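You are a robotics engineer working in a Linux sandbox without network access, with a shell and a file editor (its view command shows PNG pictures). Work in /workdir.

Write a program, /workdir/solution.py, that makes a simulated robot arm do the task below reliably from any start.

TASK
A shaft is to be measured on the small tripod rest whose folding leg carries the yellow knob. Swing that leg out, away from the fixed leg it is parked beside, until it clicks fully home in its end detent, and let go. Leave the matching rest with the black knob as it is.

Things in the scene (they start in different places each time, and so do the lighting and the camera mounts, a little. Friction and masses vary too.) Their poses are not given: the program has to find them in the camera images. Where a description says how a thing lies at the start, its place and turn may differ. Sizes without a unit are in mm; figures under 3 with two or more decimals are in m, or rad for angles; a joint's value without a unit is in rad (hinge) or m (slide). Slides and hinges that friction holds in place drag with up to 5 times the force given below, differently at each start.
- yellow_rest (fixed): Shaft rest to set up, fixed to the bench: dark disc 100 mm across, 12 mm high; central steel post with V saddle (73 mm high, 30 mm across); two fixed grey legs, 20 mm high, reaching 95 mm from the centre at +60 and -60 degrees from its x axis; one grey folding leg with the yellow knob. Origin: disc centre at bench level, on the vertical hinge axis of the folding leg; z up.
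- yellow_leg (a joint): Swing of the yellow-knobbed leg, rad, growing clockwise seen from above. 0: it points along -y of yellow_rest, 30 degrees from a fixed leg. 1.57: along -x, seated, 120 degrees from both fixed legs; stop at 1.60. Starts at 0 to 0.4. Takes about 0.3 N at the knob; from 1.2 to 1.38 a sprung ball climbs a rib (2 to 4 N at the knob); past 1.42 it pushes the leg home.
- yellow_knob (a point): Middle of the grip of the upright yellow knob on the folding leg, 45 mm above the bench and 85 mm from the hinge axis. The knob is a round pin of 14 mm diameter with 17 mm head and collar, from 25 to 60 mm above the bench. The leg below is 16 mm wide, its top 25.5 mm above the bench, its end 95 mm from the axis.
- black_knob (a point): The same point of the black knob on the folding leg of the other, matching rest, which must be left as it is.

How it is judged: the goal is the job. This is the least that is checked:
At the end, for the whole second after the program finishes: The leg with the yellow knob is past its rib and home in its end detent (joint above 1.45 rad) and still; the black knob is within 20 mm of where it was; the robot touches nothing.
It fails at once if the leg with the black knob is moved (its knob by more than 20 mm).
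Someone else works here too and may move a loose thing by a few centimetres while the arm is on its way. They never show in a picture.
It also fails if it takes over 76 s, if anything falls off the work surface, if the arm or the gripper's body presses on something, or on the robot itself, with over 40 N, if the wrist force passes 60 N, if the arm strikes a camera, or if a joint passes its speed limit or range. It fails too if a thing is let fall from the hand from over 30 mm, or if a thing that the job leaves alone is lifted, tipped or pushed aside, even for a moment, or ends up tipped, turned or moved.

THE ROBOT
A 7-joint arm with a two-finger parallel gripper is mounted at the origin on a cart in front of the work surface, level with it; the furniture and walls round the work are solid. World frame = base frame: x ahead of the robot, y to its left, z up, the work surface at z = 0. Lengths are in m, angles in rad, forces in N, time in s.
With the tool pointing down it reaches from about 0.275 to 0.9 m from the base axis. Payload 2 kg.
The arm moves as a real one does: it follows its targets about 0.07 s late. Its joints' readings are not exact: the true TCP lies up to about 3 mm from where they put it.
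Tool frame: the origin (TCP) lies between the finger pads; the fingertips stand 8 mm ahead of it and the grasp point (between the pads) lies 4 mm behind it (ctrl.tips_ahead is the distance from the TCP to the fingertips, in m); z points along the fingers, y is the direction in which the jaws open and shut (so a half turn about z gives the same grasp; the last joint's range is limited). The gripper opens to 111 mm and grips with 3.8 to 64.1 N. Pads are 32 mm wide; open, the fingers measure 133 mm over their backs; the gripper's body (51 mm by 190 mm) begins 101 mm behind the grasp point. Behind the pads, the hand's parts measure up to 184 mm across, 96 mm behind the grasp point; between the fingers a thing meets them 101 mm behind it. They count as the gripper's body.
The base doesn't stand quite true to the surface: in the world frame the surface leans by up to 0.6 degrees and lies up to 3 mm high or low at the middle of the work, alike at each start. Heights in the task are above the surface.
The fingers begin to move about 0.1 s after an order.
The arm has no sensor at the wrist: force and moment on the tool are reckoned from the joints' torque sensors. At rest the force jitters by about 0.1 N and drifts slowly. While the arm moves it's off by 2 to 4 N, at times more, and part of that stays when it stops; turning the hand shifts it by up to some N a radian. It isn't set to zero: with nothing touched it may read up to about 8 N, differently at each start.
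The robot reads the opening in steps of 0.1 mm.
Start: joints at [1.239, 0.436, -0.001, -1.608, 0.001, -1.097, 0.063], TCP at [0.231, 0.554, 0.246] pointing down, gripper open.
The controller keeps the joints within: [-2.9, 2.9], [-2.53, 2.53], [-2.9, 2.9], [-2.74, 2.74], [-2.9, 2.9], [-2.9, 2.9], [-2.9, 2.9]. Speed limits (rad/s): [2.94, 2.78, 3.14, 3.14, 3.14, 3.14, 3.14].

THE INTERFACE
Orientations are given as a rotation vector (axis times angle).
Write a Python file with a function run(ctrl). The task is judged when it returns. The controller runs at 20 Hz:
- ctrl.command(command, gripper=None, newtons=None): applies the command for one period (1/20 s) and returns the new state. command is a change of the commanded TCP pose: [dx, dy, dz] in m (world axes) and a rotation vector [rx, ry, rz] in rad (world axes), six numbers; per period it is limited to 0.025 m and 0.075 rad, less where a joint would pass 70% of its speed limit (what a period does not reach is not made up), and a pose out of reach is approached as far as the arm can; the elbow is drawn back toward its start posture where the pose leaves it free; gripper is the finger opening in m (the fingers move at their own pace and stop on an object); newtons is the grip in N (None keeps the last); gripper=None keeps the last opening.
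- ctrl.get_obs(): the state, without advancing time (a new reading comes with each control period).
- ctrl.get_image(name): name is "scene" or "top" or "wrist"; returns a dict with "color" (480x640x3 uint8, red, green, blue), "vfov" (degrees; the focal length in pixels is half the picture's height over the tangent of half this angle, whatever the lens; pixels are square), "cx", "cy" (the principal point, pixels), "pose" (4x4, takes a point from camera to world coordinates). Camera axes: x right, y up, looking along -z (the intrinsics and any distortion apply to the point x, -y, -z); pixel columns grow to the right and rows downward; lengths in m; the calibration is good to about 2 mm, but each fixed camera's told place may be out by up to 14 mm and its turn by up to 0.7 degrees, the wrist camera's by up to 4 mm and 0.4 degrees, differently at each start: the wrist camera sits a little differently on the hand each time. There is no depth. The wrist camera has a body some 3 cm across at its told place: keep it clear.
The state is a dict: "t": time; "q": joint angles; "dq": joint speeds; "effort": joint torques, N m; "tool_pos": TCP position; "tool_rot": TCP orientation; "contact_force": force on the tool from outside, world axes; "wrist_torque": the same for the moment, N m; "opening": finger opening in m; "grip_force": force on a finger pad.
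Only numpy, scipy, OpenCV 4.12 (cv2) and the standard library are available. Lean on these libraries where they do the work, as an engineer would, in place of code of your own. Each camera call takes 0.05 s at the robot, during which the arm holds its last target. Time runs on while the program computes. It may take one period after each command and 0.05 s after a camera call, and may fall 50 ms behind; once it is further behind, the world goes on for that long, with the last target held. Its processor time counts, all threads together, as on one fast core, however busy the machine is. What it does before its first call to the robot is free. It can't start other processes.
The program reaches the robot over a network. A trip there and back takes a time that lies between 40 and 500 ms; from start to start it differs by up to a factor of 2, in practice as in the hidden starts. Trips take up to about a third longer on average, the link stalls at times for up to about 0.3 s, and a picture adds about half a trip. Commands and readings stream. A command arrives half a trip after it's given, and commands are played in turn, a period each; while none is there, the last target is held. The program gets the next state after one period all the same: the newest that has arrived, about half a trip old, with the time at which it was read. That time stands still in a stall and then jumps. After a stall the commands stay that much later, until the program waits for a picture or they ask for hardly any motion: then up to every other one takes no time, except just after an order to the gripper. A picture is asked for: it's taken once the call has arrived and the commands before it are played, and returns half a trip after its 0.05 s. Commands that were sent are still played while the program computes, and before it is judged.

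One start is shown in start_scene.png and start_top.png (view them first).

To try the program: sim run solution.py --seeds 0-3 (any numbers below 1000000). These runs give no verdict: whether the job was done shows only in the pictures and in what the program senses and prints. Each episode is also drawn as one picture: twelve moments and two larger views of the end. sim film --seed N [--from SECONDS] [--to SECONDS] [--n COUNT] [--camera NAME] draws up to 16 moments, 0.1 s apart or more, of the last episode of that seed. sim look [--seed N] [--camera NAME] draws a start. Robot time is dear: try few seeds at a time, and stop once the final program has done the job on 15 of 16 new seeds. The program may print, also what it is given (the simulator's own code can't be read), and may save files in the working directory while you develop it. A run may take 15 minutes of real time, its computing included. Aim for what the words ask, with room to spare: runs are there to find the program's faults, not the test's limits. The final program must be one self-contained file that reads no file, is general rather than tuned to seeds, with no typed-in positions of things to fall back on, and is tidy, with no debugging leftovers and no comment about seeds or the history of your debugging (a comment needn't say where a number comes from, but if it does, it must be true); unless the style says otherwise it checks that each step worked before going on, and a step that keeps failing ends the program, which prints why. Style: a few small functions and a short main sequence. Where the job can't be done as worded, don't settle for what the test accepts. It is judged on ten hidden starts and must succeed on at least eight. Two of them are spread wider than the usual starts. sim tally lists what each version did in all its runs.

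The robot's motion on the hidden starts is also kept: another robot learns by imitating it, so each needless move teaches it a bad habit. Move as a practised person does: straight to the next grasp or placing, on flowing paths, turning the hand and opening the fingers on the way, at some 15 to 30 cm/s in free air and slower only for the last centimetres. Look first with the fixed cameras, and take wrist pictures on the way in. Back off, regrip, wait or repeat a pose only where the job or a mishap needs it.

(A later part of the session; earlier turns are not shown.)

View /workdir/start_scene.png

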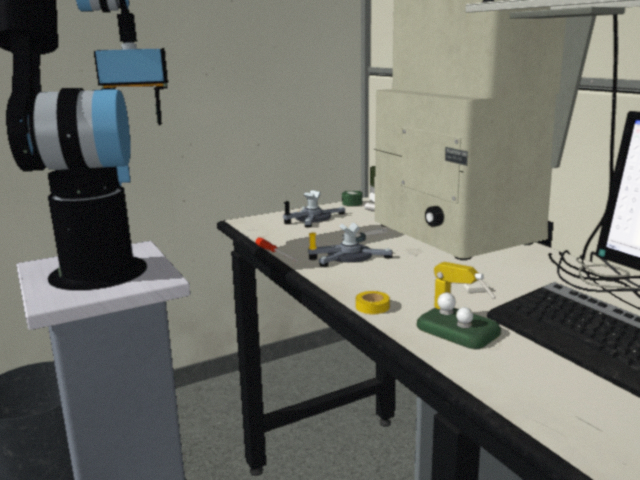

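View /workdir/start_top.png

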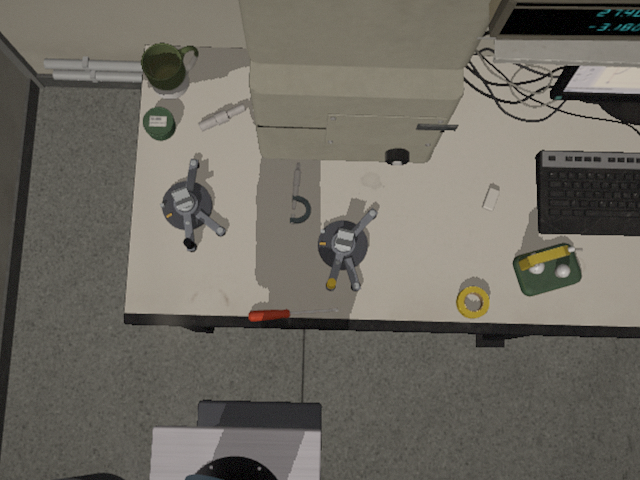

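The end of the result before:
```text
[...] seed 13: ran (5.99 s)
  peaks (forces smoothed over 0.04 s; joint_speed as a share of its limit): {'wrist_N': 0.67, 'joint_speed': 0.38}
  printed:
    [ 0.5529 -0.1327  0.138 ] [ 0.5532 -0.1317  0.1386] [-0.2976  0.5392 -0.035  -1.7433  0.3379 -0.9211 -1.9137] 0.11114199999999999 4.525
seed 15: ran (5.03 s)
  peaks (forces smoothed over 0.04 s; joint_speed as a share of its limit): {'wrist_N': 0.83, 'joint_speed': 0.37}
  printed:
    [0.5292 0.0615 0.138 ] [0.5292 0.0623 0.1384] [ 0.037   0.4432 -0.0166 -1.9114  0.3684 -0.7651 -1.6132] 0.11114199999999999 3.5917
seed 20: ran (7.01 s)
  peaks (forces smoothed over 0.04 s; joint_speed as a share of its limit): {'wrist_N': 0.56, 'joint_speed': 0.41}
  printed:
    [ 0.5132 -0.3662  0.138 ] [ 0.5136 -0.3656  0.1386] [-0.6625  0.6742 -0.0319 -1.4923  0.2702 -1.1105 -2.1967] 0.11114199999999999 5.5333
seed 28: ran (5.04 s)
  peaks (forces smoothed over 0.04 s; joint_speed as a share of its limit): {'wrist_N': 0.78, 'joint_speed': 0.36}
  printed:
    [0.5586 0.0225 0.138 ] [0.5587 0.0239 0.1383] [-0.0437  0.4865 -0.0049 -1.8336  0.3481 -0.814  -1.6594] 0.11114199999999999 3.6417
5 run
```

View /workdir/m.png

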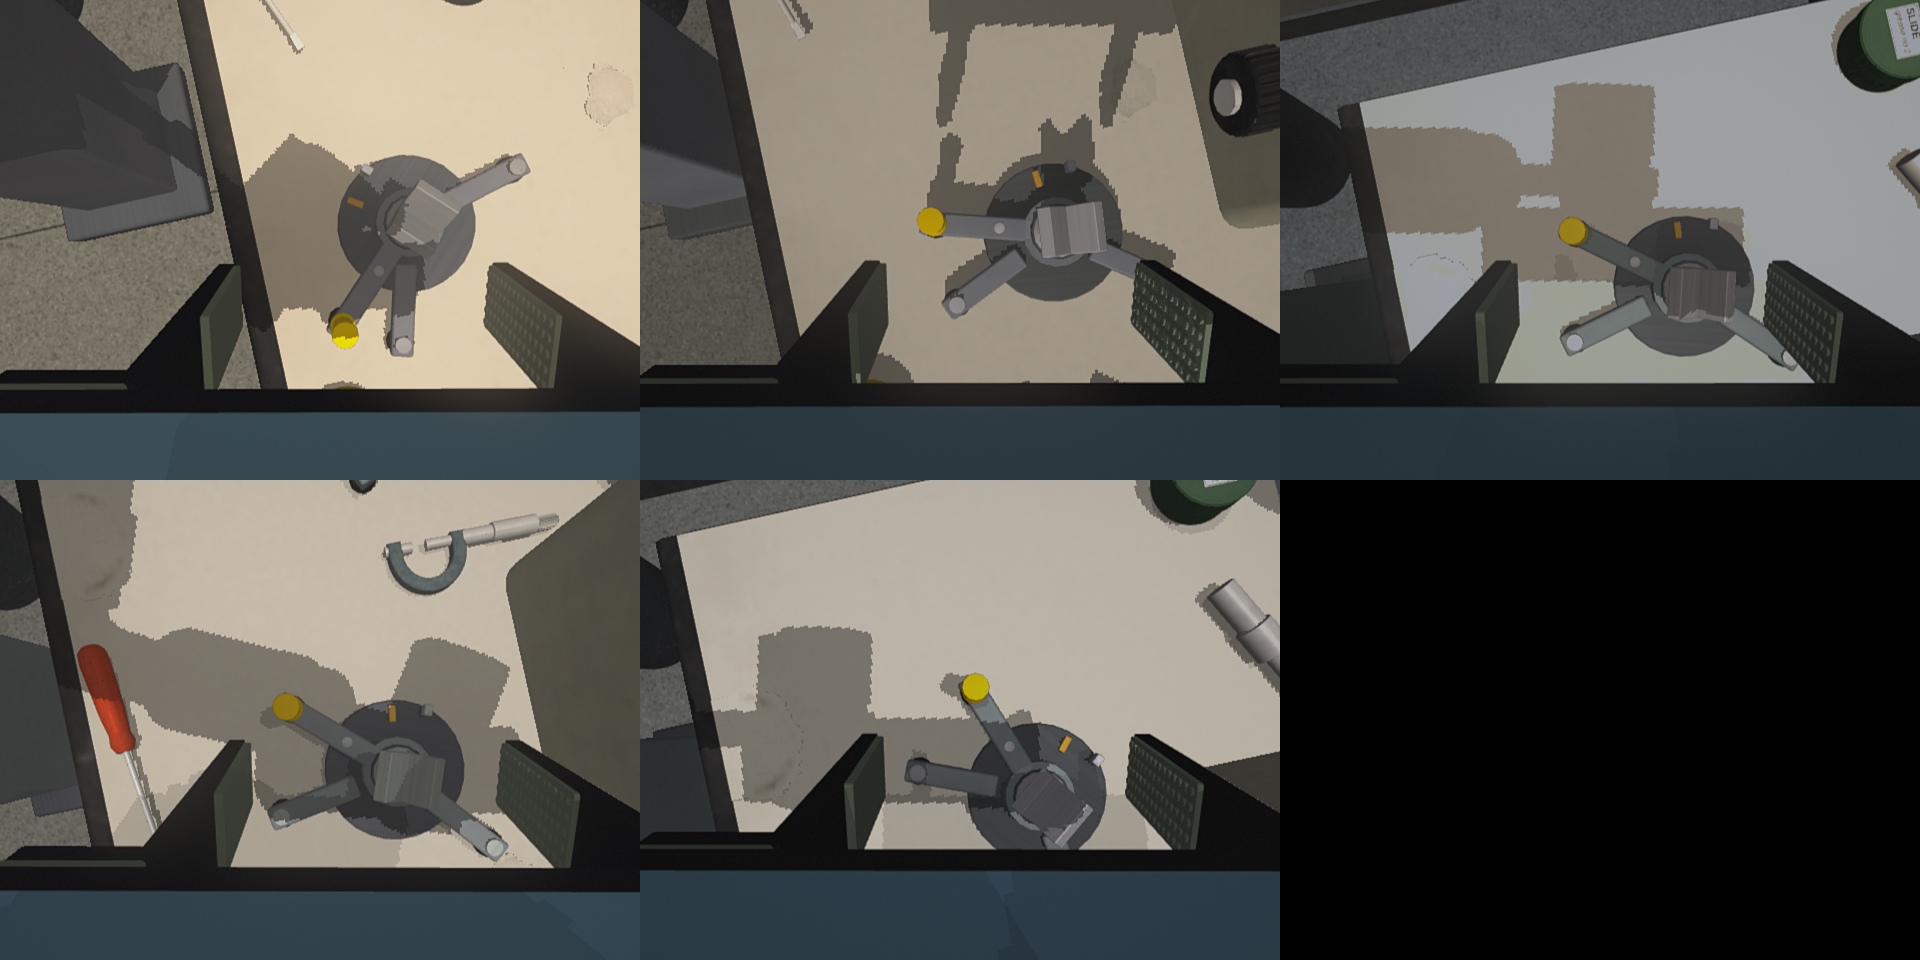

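```bash
cd /workdir; cat > solution.py <<'E'
"""Swing the yellow-knobbed leg of a shaft rest out into its end detent.

The top camera finds the rest and one wrist picture on the way in measures it. The hand
then pinches the knob, turns with the leg about its hinge, lets go and checks the result.
"""
import itertools
from collections import namedtuple

import cv2
import numpy as np
from scipy.ndimage import map_coordinates
from scipy.optimize import minimize
from scipy.spatial.transform import Rotation

# The rest (m, rad).
DISC_RADIUS, DISC_TOP = 0.050, 0.012
LEG_HALF_WIDTH, LEG_TOP = 0.008, 0.020
SCREW_RADIUS, SCREW_REACH, SCREW_TOP = 0.0055, 0.087, 0.022
KNOB_REACH, KNOB_RADIUS, KNOB_TOP = 0.085, 0.0085, 0.060
HOME, SEATED = 1.57, 1.49

# The hand. It grips with this yaw so that the swing leaves its narrow side to the back of
# the bench, and leans back so that the wrist camera rides above the knob, not ahead of it.
GRIP_YAW, LEAN = 1.37, 0.25
GRIP_HEIGHT, LOOK_BACK = 0.047, 0.095
CLEAR_OPENING, GRIP_FORCE, FORCE_LIMIT = 0.036, 12.0, 30.0
PAD_EDGE, PAD_BACK, PAD_ROOT = 0.015, 0.0585, -0.054   # tool x, y, z of the open pads' outline

PERIOD, TURN_RATE, ATTEMPTS = 0.05, 1.1, 3
UP = np.array([0.0, 0.0, 1.0])

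Rest = namedtuple("Rest", "centre yaw swing")
Pose = namedtuple("Pose", "pos rot")


class Failure(Exception):
    """A step that cannot be made to work."""


# ---------------------------------------------------------------- geometry

def heading(angle):
    return np.stack([np.cos(angle), np.sin(angle), np.zeros_like(angle)], axis=-1)


def swing_towards(rest, point):
    """The leg's joint value at which it points at `point`."""
    x, y, _ = point - rest.centre
    return (rest.yaw + np.pi / 2 - np.arctan2(y, x)) % (2 * np.pi) - np.pi


def knob_at(rest, height):
    return rest.centre + KNOB_REACH * heading(rest.yaw - np.pi / 2 - rest.swing) + height * UP


def focal(image):
    return image["color"].shape[0] / 2 / np.tan(np.radians(image["vfov"]) / 2)


def project(image, points):
    x, y, z = np.moveaxis((points - image["pose"][:3, 3]) @ image["pose"][:3, :3], -1, 0)
    return np.stack([image["cx"] - focal(image) * x / z, image["cy"] + focal(image) * y / z], -1)


def back_project(image, pixel, height):
    eye = image["pose"][:3, 3]
    ray = image["pose"][:3, :3] @ [pixel[0] - image["cx"], image["cy"] - pixel[1], -focal(image)]
    return eye + ray * (height - eye[2]) / ray[2]


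# ---------------------------------------------------------------- vision

def log_colour(image):
    return cv2.GaussianBlur(np.log(image["color"].astype(np.float32) + 12), (0, 0), 0.8)


def edge_steps(image, colours, edges):
    """Step in log colour across each edge, given as a pair of world points (..., 2, 3)."""
    pixels = project(image, edges)
    where = [pixels[..., 1], pixels[..., 0]]
    values = np.stack([map_coordinates(colours[..., k], where, order=1, mode="nearest")
                       for k in range(3)], -1)
    return values[..., 1, :] - values[..., 0, :]


def soften(step):
    return np.arcsinh(step / 0.1)


def circle_edges(centre, radius, gap, count):
    """Point pairs (inside, outside) round a level circle."""
    rim = heading(np.linspace(0, 2 * np.pi, count, endpoint=False))[:, None]
    return centre + rim * np.array([[radius - gap], [radius + gap]])


def line_edges(start, end, across, count):
    return np.linspace(start, end, count)[:, None] + np.outer([-1, 1], across)


def polish(score, start, steps):
    """The nearest maximum of `score`, searched from `start` in strides of `steps`."""
    simplex = np.vstack([np.zeros(len(start)), np.eye(len(start))])
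    found = minimize(lambda x: -score(start + x * steps), simplex[0], method="Nelder-Mead",
                     options={"initial_simplex": simplex, "xatol": 0.05, "fatol": 1e-3})
    return start + found.x * steps


def yellowness(image):
    red, green, blue = np.moveaxis(image["color"].astype(np.float32), -1, 0)
    return (np.minimum(red, green) - blue) / (np.maximum(red, green) + 10)


def knob_candidates(image, height):
    """World places of the yellow blobs that are about the size of a knob."""
    mask = (yellowness(image) > 0.36).astype(np.uint8)
    _, _, stats, middles = cv2.connectedComponentsWithStats(mask)
    for (_, _, width, length, area), middle in zip(stats[1:], middles[1:]):
        place = back_project(image, middle, height)
        scale = np.linalg.norm(place - image["pose"][:3, 3]) / focal(image)
        if area * scale ** 2 > 1e-4 and max(width, length) * scale < 0.045:
            yield place


def find_knob_and_disc(image, colours):
    """The yellow blob that has a dark disc a leg's length from it, and that disc's centre."""
    spokes = heading(np.arange(0, 2 * np.pi, 0.04))
    offsets = np.concatenate([spokes * (KNOB_REACH + slack) for slack in (-0.003, 0.003)])
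    found = []
    for knob in knob_candidates(image, KNOB_TOP - 0.005):
        centres = knob * [1, 1, 0] + offsets
        rims = circle_edges(centres[:, None, None] + DISC_TOP * UP, DISC_RADIUS, 0.004, 32)
        scores = np.tanh(edge_steps(image, colours, rims).mean(-1) / 0.2).mean(-1)
        found.append((scores.max(), knob, centres[scores.argmax()]))
    score, knob, centre = max(found, key=lambda f: f[0], default=(0, None, None))
    if score < 0.55:
        raise Failure("no rest with a yellow knob in the picture")
    return knob, centre


def mount_error(image, hand):
    """How far the wrist camera sits from its told place (tool axes), from the open pads."""
    outline = []
    for side in (1, -1):
        y = side * PAD_BACK
        outline.append(line_edges([PAD_EDGE, y, PAD_ROOT + 0.004], [PAD_EDGE, y, 0.002],
                                  [0, -side * 0.0008, 0], 16))
        outline.append(line_edges([PAD_EDGE - 0.016, y, PAD_ROOT], [PAD_EDGE - 0.003, y, PAD_ROOT],
                                  [0, -side * 0.0006, 0], 8))
    outline, colours, axes = np.concatenate(outline), log_colour(image), hand.rot.as_matrix()

    def score(error):
        edges = hand.pos + (outline - error[..., None, None, :]) @ axes.T
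        return soften(edge_steps(image, colours, edges)[..., 1]).mean(-1)

    grid = np.array(list(itertools.product(np.linspace(-0.005, 0.005, 9), repeat=3)))
    return polish(score, grid[score(grid).argmax()], np.full(3, 0.0006))


def wrist_pose_corrected(image, hand, error):
    pose = image["pose"].copy()
    pose[:3, 3] += hand.rot.apply(error)
    return dict(image, pose=pose)


def fixed_leg_edges(centre, yaw):
    edges = []
    for angle in (yaw - np.pi / 3, yaw + np.pi / 3):
        along, across = heading(angle), heading(angle + np.pi / 2)
        for side in (-LEG_HALF_WIDTH, LEG_HALF_WIDTH):
            base = centre + side * across + (LEG_TOP - 0.002) * UP
            edges.append(line_edges(base + 0.035 * along, base + 0.078 * along, 0.0008 * across, 14))
        edges.append(circle_edges(centre + SCREW_REACH * along + SCREW_TOP * UP,
                                  SCREW_RADIUS, 0.0008, 14))
    return np.concatenate(edges)


def knob_score(image, yellow, rest):
    pixels = project(image, circle_edges(knob_at(rest, KNOB_TOP), KNOB_RADIUS, 0.0008, 24))
    inside, outside = map_coordinates(yellow, [pixels[..., 1], pixels[..., 0]], order=1).T
    return (inside - outside).mean()


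def measure_rest(image):
    """Fit the disc's rim, the fixed legs and the knob's head to a close picture."""
    colours = log_colour(image)
    yellow = cv2.GaussianBlur(yellowness(image), (0, 0), 1.0)
    knob, centre = find_knob_and_disc(image, colours)

    def disc_score(centre, gap=0.0008):
        rim = circle_edges(centre + DISC_TOP * UP, DISC_RADIUS, gap, 90)
        return soften(edge_steps(image, colours, rim).mean(-1)).mean()

    def legs_score(centre, yaw):
        steps = edge_steps(image, colours, fixed_leg_edges(centre, yaw))
        return soften(np.linalg.norm(steps, axis=-1)).mean()

    def score(x):
        rest = Rest(x[:3], x[3], x[3] - x[4])
        return disc_score(x[:3]) + legs_score(x[:3], x[3]) + 2 * knob_score(image, yellow, rest)

    centre = polish(lambda c: disc_score(c, 0.002), centre, np.full(3, 0.002))
    parked_yaw = -swing_towards(Rest(centre, 0.0, 0.0), knob)
    yaw = max(parked_yaw + np.arange(-0.1, 0.7, 0.01), key=lambda y: legs_score(centre, y))
    x = polish(score, np.r_[centre, yaw, parked_yaw], np.array([0.0005, 0.0005, 0.002, 0.01, 0.01]))
    return Rest(x[:3], x[3], x[3] - x[4])
E
cat > t4.py <<'E'
import pickle,glob,sys,time,cv2,numpy as np
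from solution import *
np.set_printoptions(precision=1,suppress=True)
out=[]
for f in sorted(glob.glob(sys.argv[1])):
    d=pickle.load(open(f,'rb')); im=d['wrist']; o=d['obs']
    T=im['pose']; C=np.array([[0,.9743,.2252,.0701],[1,0,0,-.02226],[0,.2252,-.9743,-.18852],[0,0,0,1]]); H=T@np.linalg.inv(C)
    hand=Pose(H[:3,3],Rotation.from_matrix(H[:3,:3]))
    t=time.process_time(); e=mount_error(im,hand); t1=time.process_time(); im=wrist_pose_corrected(im,hand,e); r=measure_rest(im); t2=time.process_time()
    print(f,e*1e3,(hand.pos-o['tool_pos'])*1e3,r.centre*1e3,round(r.yaw,3),round(r.swing,3),round(t1-t,2),round(t2-t1,2))
    c=project(im,r.centre); x0,y0=int(c[0]-160),int(c[1]-160)
    V=cv2.warpAffine(im['color'][...,::-1],np.float32([[2,0,-2*x0],[0,2,-2*y0]]),(640,640),flags=cv2.INTER_CUBIC); V=((V/255)**.7*255).astype('u1')
    P=np.concatenate([fixed_leg_edges(r.centre,r.yaw),circle_edges(r.centre+DISC_TOP*UP,DISC_RADIUS,0,60),circle_edges(knob_at(r,KNOB_TOP),KNOB_RADIUS,0,16)]).mean(1)
    pads=np.concatenate([np.linspace([PAD_EDGE,s*PAD_BACK,PAD_ROOT],b,10) for s in (1,-1) for b in ([PAD_EDGE,s*PAD_BACK,.008],[-.01,s*PAD_BACK,PAD_ROOT])])
    for p in project(im,np.vstack([P,hand.pos+hand.rot.apply(pads)])): cv2.circle(V,tuple(((p-[x0,y0])*2*16).astype(int)),14,(0,0,255),-1,cv2.LINE_AA,4)
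    out.append(V)
while len(out)%3: out.append(V*0)
cv2.imwrite('m.png',np.vstack([np.hstack(out[k:k+3]) for k in range(0,len(out),3)]))
E
python3 t4.py 'data/o_*'
```

View /workdir/m.png

```text
data/o_400_-350.pkl [ 2.1  2.5 -1.7] [-0.4 -0.1 -0.6] [ 476.4 -310.3    1.5] -0.773 0.014 0.07 0.23
data/o_476_-333.pkl [ 0.5 -0.5 -0.6] [-0.2 -0.2 -0.6] [ 564.  -341.6    0.7] -1.653 0.173 0.04 0.27
data/o_503_110.pkl [0.4 3.4 0.2] [-0.  -0.6  0.1] [568.7  48.7   3. ] -1.838 0.389 0.07 0.27
data/o_525_-81.pkl [ 0.7 -2.3 -0.2] [-0.  -0.6 -0.4] [ 580.2 -144.9    0.7] -1.918 0.375 0.08 0.36
data/o_548_83.pkl [-1.6  1.4 -3.6] [-0.1 -0.9  0. ] [587.3 -10.3   2. ] -2.474 0.297 0.08 0.25
```

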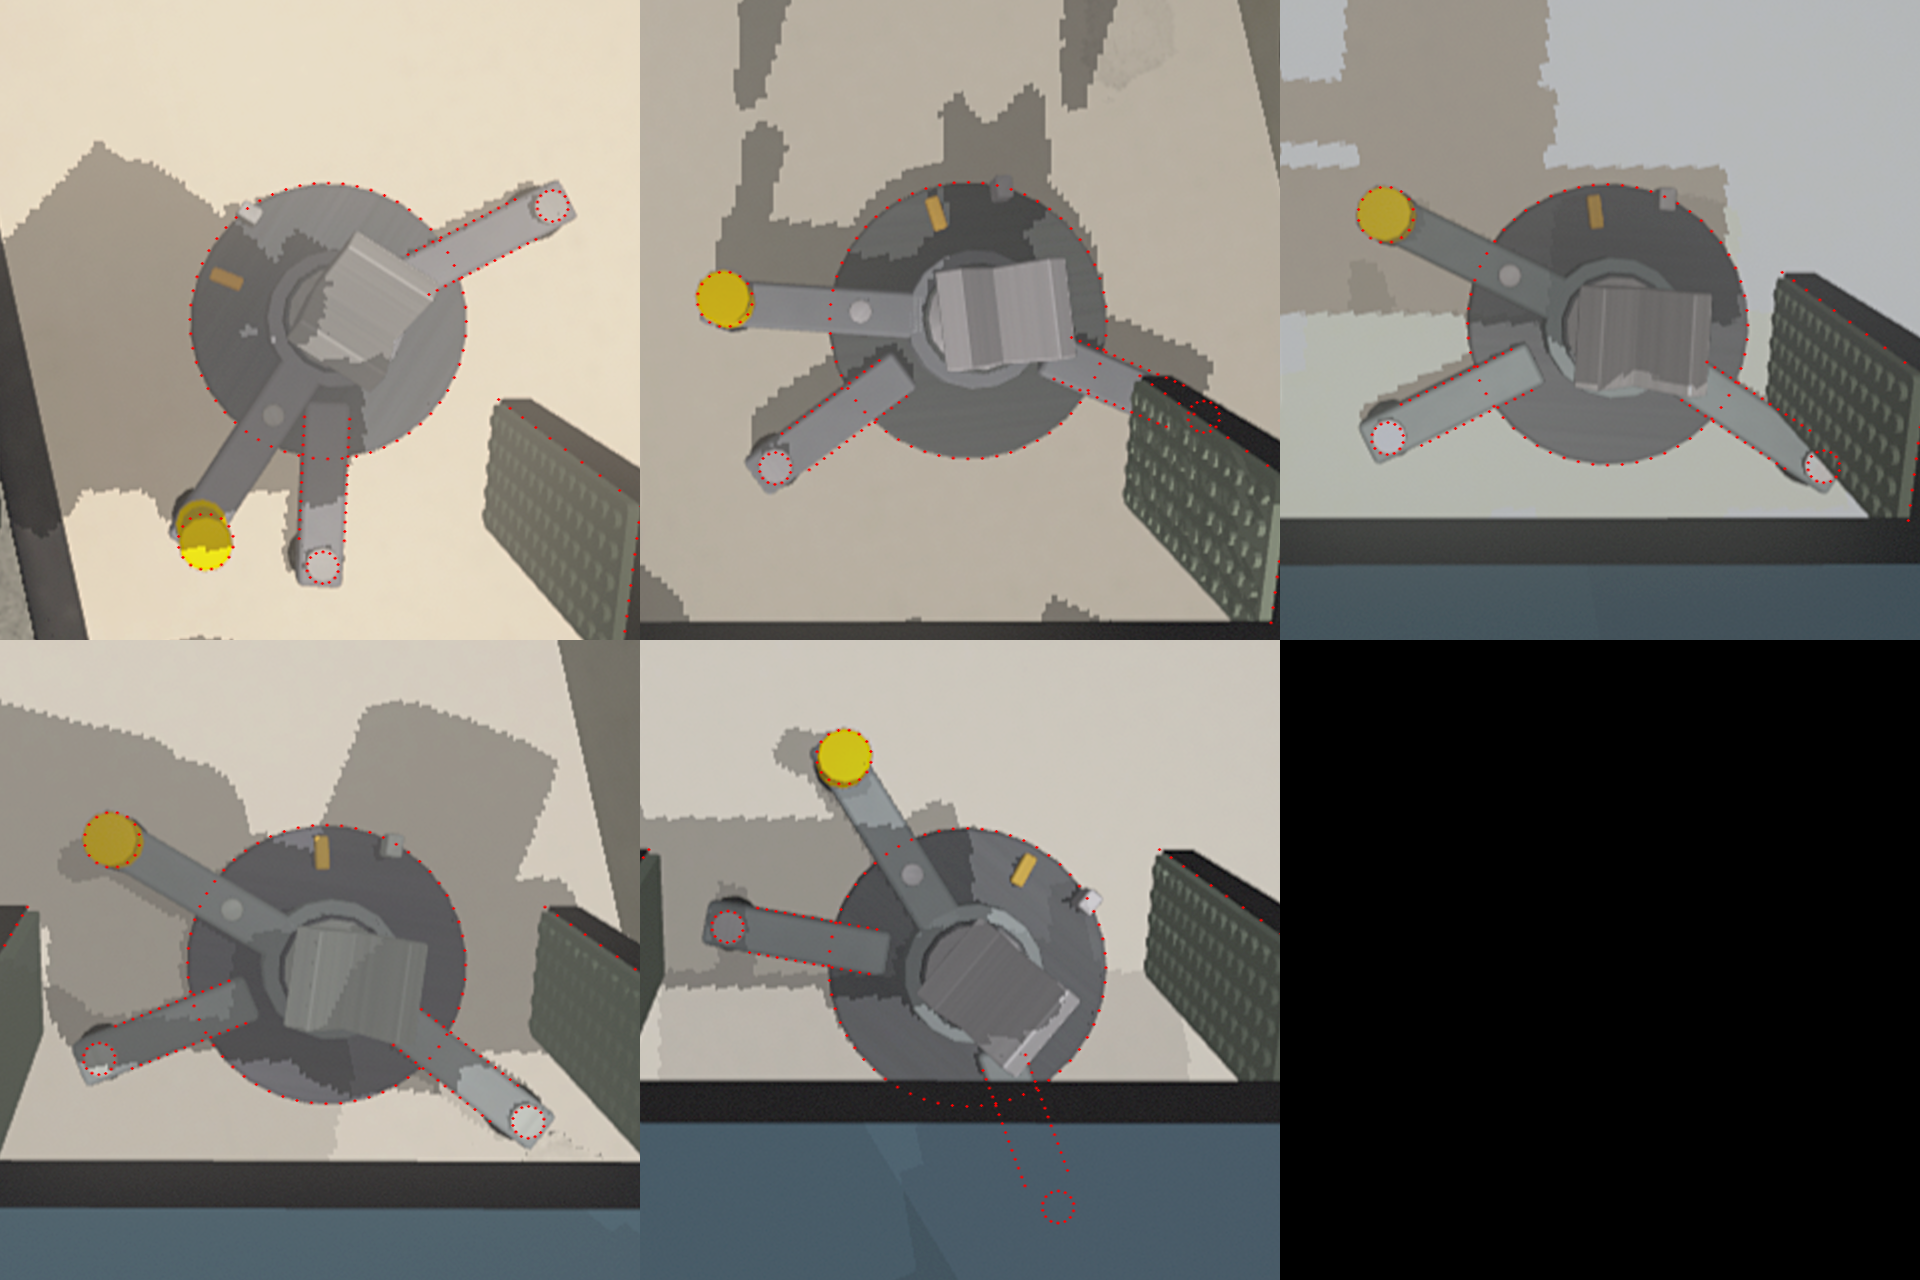

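```bash
cd /workdir; cat > t5.py <<'E'
import pickle,glob,cv2,numpy as np
from solution import *
for f in sorted(glob.glob('data/o_*')):
    d=pickle.load(open(f,'rb')); im=d['wrist']; o=d['obs']
    hand=Pose(o['tool_pos'],Rotation.from_rotvec(o['tool_rot']))
    im=wrist_pose_corrected(im,hand,mount_error(im,hand)); r=measure_rest(im)
    Y=yellowness(im); n,l,st,c=cv2.connectedComponentsWithStats((Y>.25).astype('u1'))
    for k in range(1,n):
        p=back_project(im,c[k],r.centre[2]+.0145); R=np.linalg.norm((p-r.centre)[:2])
        if R<.05 and st[k,4]>20: print(round(swing_towards(r,p),3),round(R,4),st[k,4],np.median(Y[l==k]),np.round(cv2.minAreaRect(np.argwhere(l==k))[1])*.72)
E
python3 t5.py
```

```text
1.381 0.0399 98 0.30714285 [11.52  4.32]
1.394 0.0399 123 0.4060606 [12.24  5.04]
1.391 0.0404 106 0.352 [11.52  4.32]
1.38 0.0401 117 0.39455783 [ 5.04 11.52]
1.388 0.0403 123 0.475 [ 5.04 12.24]
```

```bash
cd /workdir; cat > solution.py <<'E'
"""Swing the yellow-knobbed leg of a shaft rest out into its end detent.

The top camera finds the rest and one wrist picture on the way in measures it. The hand
then pinches the knob, turns with the leg about its hinge, lets go and checks the result.
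"""
import itertools
from collections import namedtuple

import cv2
import numpy as np
from scipy.optimize import minimize
from scipy.spatial.transform import Rotation

# The rest (m, rad).
DISC_RADIUS, DISC_TOP = 0.050, 0.012
LEG_HALF_WIDTH, LEG_TOP = 0.008, 0.020
SCREW_RADIUS, SCREW_REACH, SCREW_TOP = 0.0055, 0.087, 0.022
RIB_SWING, RIB_REACH, RIB_HALF_WIDTH, RIB_TOP = 1.387, 0.040, 0.002, 0.0145
KNOB_REACH, KNOB_RADIUS, KNOB_TOP = 0.085, 0.0085, 0.060
HOME, SEATED = 1.57, 1.51

# The hand starts the swing with this yaw, so as to end it with its narrow side to the back
# of the bench. It leans back, so that its camera rides above the knob and not ahead of it.
GRIP_YAW, LEAN = 1.37, 0.30
GRIP_HEIGHT, STAND_OFF = 0.047, 0.095
CLEAR_OPENING, GRIP_FORCE, FORCE_LIMIT = 0.036, 12.0, 30.0
# The outline of the open pads against the fingers, and the body's near edge (tool x, y, z).
PAD_EDGE, PAD_BACK, PAD_ROOT = 0.015, 0.0585, -0.054
BODY_EDGE, BODY_FRONT = 0.022, -0.105

PERIOD, TURN_RATE, ATTEMPTS = 0.05, 1.1, 3
UP = np.array([0.0, 0.0, 1.0])

Rest = namedtuple("Rest", "centre yaw swing")
Pose = namedtuple("Pose", "pos rot")


class Failure(Exception):
    """A step that did not work."""


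# ---------------------------------------------------------------- geometry

def heading(angle):
    return np.stack([np.cos(angle), np.sin(angle), np.zeros_like(angle)], axis=-1)


def leg_angle(rest):
    return rest.yaw - np.pi / 2 - rest.swing


def knob_at(rest, height):
    return rest.centre + KNOB_REACH * heading(leg_angle(rest)) + height * UP


def hand_at(pos, yaw):
    return Pose(pos, Rotation.from_euler("xyz", [np.pi, -LEAN, yaw]))


def stood_off(pose):
    return Pose(pose.pos - STAND_OFF * pose.rot.apply(UP), pose.rot)


def focal(image):
    return image["color"].shape[0] / 2 / np.tan(np.radians(image["vfov"]) / 2)


def project(image, points):
    local = (points - image["pose"][:3, 3]) @ image["pose"][:3, :3]
    return [image["cx"], image["cy"]] + focal(image) * local[..., :2] / local[..., 2:] * [-1, 1]


def back_project(image, pixel, height):
    eye = image["pose"][:3, 3]
    ray = image["pose"][:3, :3] @ [pixel[0] - image["cx"], image["cy"] - pixel[1], -focal(image)]
    return eye + ray * (height - eye[2]) / ray[2]


# ---------------------------------------------------------------- vision

def prepared(image):
    """The picture with its smoothed log colours and its yellowness, neither moved by shade."""
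    colour = image["color"].astype(np.float32)
    red, green, blue = cv2.split(colour)
    yellow = (np.minimum(red, green) - blue) / (np.maximum(red, green) + 10)
    return dict(image, log=cv2.GaussianBlur(np.log(colour + 12), (0, 0), 0.8),
                yellow=cv2.GaussianBlur(yellow, (0, 0), 0.8))


def steps_across(image, layer, edges):
    """A layer's step across edges given as pairs of world points; 0 where it is blanked."""
    pixels = project(image, edges).astype(np.float32)
    values = cv2.remap(image[layer], pixels.reshape(-1, 2 * edges.shape[-3], 2), None,
                       cv2.INTER_LINEAR, borderMode=cv2.BORDER_REPLICATE)
    values = values.reshape(*edges.shape[:-1], -1)
    steps = values[..., 1, :] - values[..., 0, :]
    return np.where(np.isnan(steps), 0, steps)


def soften(step):
    return np.arcsinh(step / 0.1)


def circle_edges(centre, radius, gap, count):
    """Point pairs (inside, outside) round a level circle."""
    rim = heading(np.arange(count) * 2 * np.pi / count)[:, None]
    return centre + rim * np.array([[radius - gap], [radius + gap]])


def line_edges(start, end, across, count):
    """Point pairs to either side of a line."""
    return np.linspace(start, end, count)[:, None] + np.outer([-1, 1], across)


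def bar_edges(angle, near, far, half_width, height, count):
    """Point pairs (inside, outside) along both sides of a bar that points away from the hinge."""
    along, across = heading(angle), heading(angle + np.pi / 2)
    return np.concatenate([line_edges(near * along + side * half_width * across,
                                      far * along + side * half_width * across,
                                      side * 0.0008 * across, count)
                           for side in (1, -1)]) + height * UP


# Edges of the rest in its own frame; those of the knob with the leg along x.
RIM = circle_edges(DISC_TOP * UP, DISC_RADIUS, 0.0008, 90)
WIDE_RIM = circle_edges(DISC_TOP * UP, DISC_RADIUS, 0.004, 32)
RIB = bar_edges(-np.pi / 2 - RIB_SWING, RIB_REACH - 0.004, RIB_REACH + 0.004,
                RIB_HALF_WIDTH, RIB_TOP, 4)
KNOB = circle_edges(np.array([KNOB_REACH, 0, KNOB_TOP]), KNOB_RADIUS, 0.0012, 24)
FIXED_LEGS = np.concatenate([
    edges for angle in (-np.pi / 3, np.pi / 3) for edges in (
        bar_edges(angle, 0.035, 0.078, LEG_HALF_WIDTH, LEG_TOP - 0.002, 14),
        circle_edges(SCREW_REACH * heading(angle) + SCREW_TOP * UP, SCREW_RADIUS, 0.0008, 14))])


def placed(edges, centre, angle):
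    cos, sin = np.cos(angle), np.sin(angle)
    return centre + edges @ np.array([[cos, sin, 0], [-sin, cos, 0], [0, 0, 1]])


def polish(score, start, strides):
    """The maximum of `score` near `start`."""
    simplex = np.vstack([np.zeros(len(start)), np.eye(len(start))])
    found = minimize(lambda x: -score(start + x * strides), simplex[0], method="Nelder-Mead",
                     options={"initial_simplex": simplex, "xatol": 0.1, "fatol": 2e-3})
    return start + found.x * strides


def knob_candidates(image):
    """World places of the yellow blobs that are about the size of a knob."""
    _, _, stats, middles = cv2.connectedComponentsWithStats(np.uint8(image["yellow"] > 0.3))
    for (_, _, width, length, area), middle in zip(stats[1:], middles[1:]):
        place = back_project(image, middle, KNOB_TOP - 0.005)
        scale = np.linalg.norm(place - image["pose"][:3, 3]) / focal(image)
        if area * scale ** 2 > 1e-4 and max(width, length) * scale < 0.045:
            yield place


def find_knob_and_disc(image):
    """The yellow blob that has a dark disc a leg's length from it, and that disc's centre."""
    spokes = heading(np.arange(0, 2 * np.pi, 0.04))
    offsets = np.concatenate([spokes * (KNOB_REACH + slack) for slack in (-0.003, 0.003)])
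    found = []
    for knob in knob_candidates(image):
        centres = knob * [1, 1, 0] + offsets
        steps = steps_across(image, "log", centres[:, None, None] + WIDE_RIM).mean(-1)
        scores = np.tanh(steps / 0.2).mean(-1)
        found.append((scores.max(), knob, centres[scores.argmax()]))
    score, knob, centre = max(found, key=lambda entry: entry[0], default=(0, None, None))
    if score < 0.45:
        raise Failure("no rest with a yellow knob in the picture")
    return knob, centre


def mount_error(image, hand):
    """How far the wrist camera sits from its told place (tool axes), from the open pads."""
    outline = []
    for side in (1, -1):
        y, inward = side * PAD_BACK, [0, -side * 0.0007, 0]
        outline += [line_edges([PAD_EDGE, y, PAD_ROOT + 0.004], [PAD_EDGE, y, 0.002], inward, 16),
                    line_edges([0, y, PAD_ROOT], [PAD_EDGE - 0.003, y, PAD_ROOT], inward, 8)]
    axes = hand.rot.as_matrix()
    outline = hand.pos + np.concatenate(outline) @ axes.T

    def score(error):
        edges = outline - (error @ axes.T)[..., None, None, :]
        return soften(steps_across(image, "log", edges)[..., 1]).mean(-1)

    grid = np.array(list(itertools.product(np.linspace(-0.005, 0.005, 11), repeat=3)))
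    return polish(score, grid[score(grid).argmax()], np.full(3, 0.0006))


def correct_mount(image, hand, error):
    image["pose"] = image["pose"].copy()
    image["pose"][:3, 3] += hand.rot.apply(error)


def blank_hand(image, hand):
    """Blank the open fingers and the gripper's body in a wrist picture."""
    def slab(x, y_from, y_to, z):
        return list(itertools.product((-x, x), (y_from, y_to), (z,)))

    solids = [slab(0.018, side * 0.053, side * 0.068, 0.010)
              + slab(0.018, side * 0.053, side * 0.090, BODY_FRONT) for side in (1, -1)]
    solids.append(slab(BODY_EDGE, -0.095, 0.095, BODY_FRONT))
    for corners in solids:
        pixels = project(image, hand.pos + hand.rot.apply(corners)).astype(np.int32)
        cv2.fillConvexPoly(image["log"], cv2.convexHull(pixels), (np.nan,) * 3)


def knob_match(image, rest):
    return -steps_across(image, "yellow", placed(KNOB, rest.centre, leg_angle(rest))).mean()


def measure_rest(image):
    """Fit the disc's rim, the fixed legs, the rib and the knob's head to a wrist picture."""
    def rim_match(centre):
        return soften(steps_across(image, "log", centre + RIM).mean(-1)).mean()

    def yaw_match(centre, yaw):
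        legs = steps_across(image, "log", placed(FIXED_LEGS, centre, yaw))
        rib = steps_across(image, "yellow", placed(RIB, centre, yaw))
        return soften(np.linalg.norm(legs, axis=-1)).mean() - 2 * rib.mean()

    def as_rest(x):
        return Rest(x[:3], x[3], x[3] - np.pi / 2 - x[4])

    def match(x):
        return rim_match(x[:3]) + yaw_match(x[:3], x[3]) + 2 * knob_match(image, as_rest(x))

    knob, centre = find_knob_and_disc(image)
    nearby = centre + 0.001 * np.array(list(itertools.product(range(-6, 7), range(-6, 7), (-4, 0, 4))))
    rims = soften(steps_across(image, "log", nearby[:, None, None] + RIM[::2]).mean(-1)).mean(-1)
    centre = polish(rim_match, nearby[rims.argmax()], np.array([0.0007, 0.0007, 0.003]))
    angle = np.arctan2(knob[1] - centre[1], knob[0] - centre[0])
    yaw = max(angle + np.pi / 2 + np.arange(-0.1, 0.8, 0.01), key=lambda y: yaw_match(centre, y))
    x = polish(match, np.r_[centre, yaw, angle], np.array([0.0005, 0.0005, 0.002, 0.01, 0.01]))
    if rim_match(x[:3]) < 0.6 or yaw_match(x[:3], x[3]) < 0.6 or knob_match(image, as_rest(x)) < 0.12:
        raise Failure("the wrist picture does not match the rest")
    return as_rest(x)


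def measure_swing(image, rest):
    """The same rest, with the leg where the wrist picture now shows it."""
    rest = max((rest._replace(swing=swing) for swing in np.arange(-0.1, 1.7, 0.005)),
               key=lambda guess: knob_match(image, guess))
    if knob_match(image, rest) < 0.08:
        raise Failure("the yellow knob is not to be seen on its arc")
    return rest


# ---------------------------------------------------------------- motion

class Arm:
    """Streams smooth moves to the controller and keeps track of the commanded pose."""

    def __init__(self, ctrl):
        self.ctrl = ctrl
        self.state = ctrl.get_obs()
        self.pose = Pose(np.array(self.state["tool_pos"]), Rotation.from_rotvec(self.state["tool_rot"]))

    def step(self, pose, opening=None):
        turn = (pose.rot * self.pose.rot.inv()).as_rotvec()
        self.state = self.ctrl.command(np.r_[pose.pos - self.pose.pos, turn], opening, GRIP_FORCE)
        self.pose = pose

    def hold(self, seconds, opening=None):
        for _ in range(round(seconds / PERIOD)):
            self.step(self.pose, opening)

    def follow(self, path, cruise_time, ramp, opening=None, guarded=True):
        """Run `path` from 0 to 1, easing in and out; False if a rise in force cut it short."""
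        duration = max(cruise_time, ramp) + ramp
        times = np.linspace(0, duration, int(np.ceil(duration / PERIOD)) + 2)[1:-1]
        speeds = np.sin(np.pi / 2 * np.minimum(np.minimum(times, duration - times) / ramp, 1)) ** 2
        resting_force = np.array(self.state["contact_force"])
        for share in np.cumsum(speeds) / speeds.sum():
            self.step(path(share), opening)
            if guarded and np.linalg.norm(self.state["contact_force"] - resting_force) > FORCE_LIMIT:
                return False
        return True

    def move(self, goal, speed, ramp, via=None, **options):
        """Go to `goal`, straight or on a curve that rounds the corner `via`."""
        start = self.pose
        via = (start.pos + goal.pos) / 2 if via is None else via
        turn = (goal.rot * start.rot.inv()).as_rotvec()
        length = np.linalg.norm(via - start.pos) + np.linalg.norm(goal.pos - via)

        def path(s):
            return Pose((1 - s) ** 2 * start.pos + 2 * s * (1 - s) * via + s ** 2 * goal.pos,
                        Rotation.from_rotvec(s * turn) * start.rot)

        return self.follow(path, max(length / speed, np.linalg.norm(turn) / TURN_RATE), ramp, **options)

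    def picture(self, camera):
        return prepared(self.ctrl.get_image(camera))


# ---------------------------------------------------------------- the job

def retried(step):
    """The result of `step`, which only looks and may be tried again if it fails."""
    for _ in range(ATTEMPTS - 1):
        try:
            return step()
        except Failure as failure:
            print(f"Looking again: {failure}")
    return step()


def approach(arm):
    """Find the rest from above and bring the open hand over it."""
    knob, centre = retried(lambda: find_knob_and_disc(arm.picture("top")))
    aim = np.r_[(knob + centre)[:2] / 2, GRIP_HEIGHT]
    if not arm.move(stood_off(hand_at(aim, GRIP_YAW)), speed=0.28, ramp=0.6):
        raise Failure("the arm met something on its way to the rest")
    arm.hold(0.1)


def survey(arm):
    """The rest as the wrist camera sees it, and that camera's mount error."""
    image = arm.picture("wrist")
    error = mount_error(image, arm.pose)
    correct_mount(image, arm.pose, error)
    blank_hand(image, arm.pose)
    return measure_rest(image), error


def pinch(arm, grip):
    """Come down round the knob and close on it; True if it is held."""
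    if not arm.move(grip, speed=0.18, ramp=0.5, via=stood_off(grip).pos, opening=CLEAR_OPENING):
        return False
    for _ in range(round(2.0 / PERIOD)):
        arm.hold(PERIOD, opening=0.0)
        if arm.state["grip_force"] > GRIP_FORCE / 2:
            return 0.011 < arm.state["opening"] < 0.026
    return False


def let_go(arm):
    arm.hold(0.25, opening=CLEAR_OPENING)
    arm.move(stood_off(arm.pose), speed=0.2, ramp=0.4, guarded=False)


def swing_home(arm, rest, yaw_at_zero):
    """Take the knob, carry it round the hinge to the detent, let go and rise."""
    def grip(share):
        swing = rest.swing + share * (HOME - rest.swing)
        return hand_at(knob_at(rest._replace(swing=swing), GRIP_HEIGHT), yaw_at_zero - swing)

    if not pinch(arm, grip(0.0)):
        print("The knob was not gripped")
    elif not arm.follow(grip, (HOME - rest.swing) / TURN_RATE, ramp=0.6):
        print("The swing met too much resistance")
    let_go(arm)


def inspect(arm, rest, error):
    image = arm.picture("wrist")
    correct_mount(image, arm.pose, error)
    return measure_swing(image, rest)


def run(ctrl):
    arm = Arm(ctrl)
    try:
        approach(arm)
        rest, error = retried(lambda: survey(arm))
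        yaw_at_zero = GRIP_YAW + rest.swing
        for _ in range(ATTEMPTS):
            swing_home(arm, rest, yaw_at_zero)
            rest = retried(lambda: inspect(arm, rest, error))
            if rest.swing > SEATED:
                print(f"Done: the leg is home, seen at {rest.swing:.2f} rad")
                return
            print(f"The leg is only at {rest.swing:.2f} rad")
        raise Failure(f"the leg is not home after {ATTEMPTS} tries")
    except Failure as failure:
        print(f"Stopped: {failure}")
E
cat > t4.py <<'E'
import pickle,glob,sys,time,cv2,numpy as np
from solution import *
np.set_printoptions(precision=1,suppress=True)
out=[]
for f in sorted(glob.glob(sys.argv[1])):
    d=pickle.load(open(f,'rb')); im=d['wrist']
    T=im['pose']; C=np.array([[0,.9743,.2252,.0701],[1,0,0,-.02226],[0,.2252,-.9743,-.18852],[0,0,0,1]]); H=T@np.linalg.inv(C)
    hand=Pose(H[:3,3],Rotation.from_matrix(H[:3,:3]))
    t=time.process_time(); im=prepared(im); e=mount_error(im,hand); t1=time.process_time(); correct_mount(im,hand,e); blank_hand(im,hand); r=measure_rest(im); t2=time.process_time()
    rim=soften(steps_across(im,"log",r.centre+RIM).mean(-1)).mean(); legs=soften(np.linalg.norm(steps_across(im,"log",placed(FIXED_LEGS,r.centre,r.yaw)),axis=-1)).mean(); rib=-2*steps_across(im,"yellow",placed(RIB,r.centre,r.yaw)).mean()
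    print(f,e*1e3,r.centre*1e3,round(r.yaw,3),round(r.swing,3),round(t1-t,2),round(t2-t1,2),'rim %.2f legs %.2f rib %.2f knob %.2f'%(rim,legs,rib,knob_match(im,r)))
    c=project(im,r.centre); x0,y0=int(c[0]-160),int(c[1]-160)
    col=im['color'][...,::-1].copy(); col[np.isnan(im['log'][...,0]),0]=120
    V=cv2.warpAffine(col,np.float32([[2,0,-2*x0+.5],[0,2,-2*y0+.5]]),(640,640),flags=cv2.INTER_CUBIC); V=((V/255)**.7*255).astype('u1')
    P=np.concatenate([placed(FIXED_LEGS,r.centre,r.yaw),placed(RIB,r.centre,r.yaw),RIM+r.centre,placed(KNOB,r.centre,leg_angle(r))]).mean(1)
    for p in project(im,P): cv2.circle(V,tuple(((p-[x0,y0])*2*16+8).astype(int)),14,(0,0,255),-1,cv2.LINE_AA,4)
    out.append(V)
while len(out)%3: out.append(V*0)
cv2.imwrite('m.png',np.vstack([np.hstack(out[k:k+3]) for k in range(0,len(out),3)]))
E
python3 t4.py 'data/o_*'
cat > t6.py <<'E'
import pickle,cv2,numpy as np,glob
import solution as S
from solution import *
d=pickle.load(open('data/p0.pkl','rb'))['top']
spokes = heading(np.arange(0, 2 * np.pi, 0.04)); offsets = np.concatenate([spokes * (KNOB_REACH + slack) for slack in (-0.003, 0.003)])
for f in [f'pics/look_{i}.png' for i in list(range(1,7))+list(range(9,33))]+sorted(glob.glob('tops/*')):
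    im=prepared(dict(d,color=cv2.imread(f)[...,::-1].copy())); L=[]
    for k in knob_candidates(im):
        s=np.tanh(steps_across(im,"log",(k*[1,1,0]+offsets)[:,None,None]+WIDE_RIM).mean(-1)/.2).mean(-1); u=project(im,k).round().astype(int)
        L.append((round(float(s.max()),2),round(float(im['yellow'][u[1],u[0]]),2),int((im['yellow'][u[1]-9:u[1]+9,u[0]-9:u[0]+9]>.3).sum())))
    print(f,sorted(L)[::-1])
E
python3 t6.py
```

View /workdir/m.png

```text
data/o_400_-350.pkl [ 2.1  2.5 -1.7] [ 476.4 -310.5    0.5] -0.772 0.015 0.08 0.11 rim 1.73 legs 1.74 rib 0.33 knob 0.46
data/o_476_-333.pkl [ 0.5 -0.5 -0.6] [ 564.  -341.7    0.3] 4.628 0.17 0.06 0.1 rim 1.53 legs 1.27 rib 0.46 knob 0.56
data/o_503_110.pkl [0.4 3.4 0.4] [568.7  48.8   2.7] 4.445 0.39 0.05 0.13 rim 1.78 legs 1.51 rib 0.46 knob 0.51
data/o_525_-81.pkl [ 0.7 -2.3 -0.2] [ 580.2 -144.9    0.6] 4.366 0.376 0.05 0.1 rim 1.83 legs 1.93 rib 0.51 knob 0.46
data/o_548_83.pkl [-1.5  1.4 -3.7] [587.3 -10.3   2. ] 3.809 0.294 0.05 0.11 rim 1.53 legs 1.13 rib 0.63 knob 0.68
pics/look_1.png [(0.8, 0.59, 94)]
pics/look_2.png [(0.87, 0.56, 84), (0.2, 0.35, 87)]
pics/look_3.png [(0.9, 0.48, 85)]
pics/look_4.png [(0.8, 0.62, 95), (0.21, 0.41, 125)]
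pics/look_5.png [(0.88, 0.55, 81), (0.28, 0.32, 56)]
pics/look_6.png [(0.83, 0.48, 62), (0.3, 0.3, 79)]
pics/look_9.png [(0.84, 0.59, 86), (0.3, 0.33, 78), (0.23, 0.31, 114)]
pics/look_10.png [(0.83, 0.55, 92), (0.3, 0.35, 159)]
pics/look_11.png [(0.86, 0.59, 77), (0.26, 0.25, 89)]
pics/look_12.png [(0.85, 0.51, 90)]
pics/look_13.png [(0.88, 0.58, 100), (0.28, 0.32, 148)]
pics/look_14.png [(0.83, 0.58, 75), (0.2, 0.3, 75)]
pics/look_15.png [(0.84, 0.47, 74)]
pics/look_16.png [(0.84, 0.51, 90)]
pics/look_17.png [(0.83, 0.46, 71)]
pics/look_18.png [(0.85, 0.59, 80), (0.28, 0.41, 59)]
pics/look_19.png [(0.81, 0.54, 83), (0.26, 0.31, 90)]
pics/look_20.png [(0.86, 0.53, 86)]
pics/look_21.png [(0.88, 0.5, 74)]
pics/look_22.png [(0.79, 0.43, 61), (0.29, 0.27, 80), (0.15, 0.33, 113)]
pics/look_23.png [(0.83, 0.48, 59)]
pics/look_24.png [(0.84, 0.58, 77)]
pics/look_25.png [(0.88, 0.55, 94)]
pics/look_26.png [(0.85, 0.56, 78)]
pics/look_27.png [(0.8, 0.45, 70)]
pics/look_28.png [(0.84, 0.57, 94), (0.28, 0.31, 188)]
pics/look_29.png [(0.86, 0.62, 85), (0.4, 0.33, 97), (0.2, 0.3, 82), (0.19, 0.32, 89)]
pics/look_30.png [(0.82, 0.54, 90), (0.29, 0.3, 113)]
pics/look_31.png [(0.85, 0.58, 92), (0.26, 0.31, 104)]
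pics/look_32.png [(0.84, 0.52, 93)]
```

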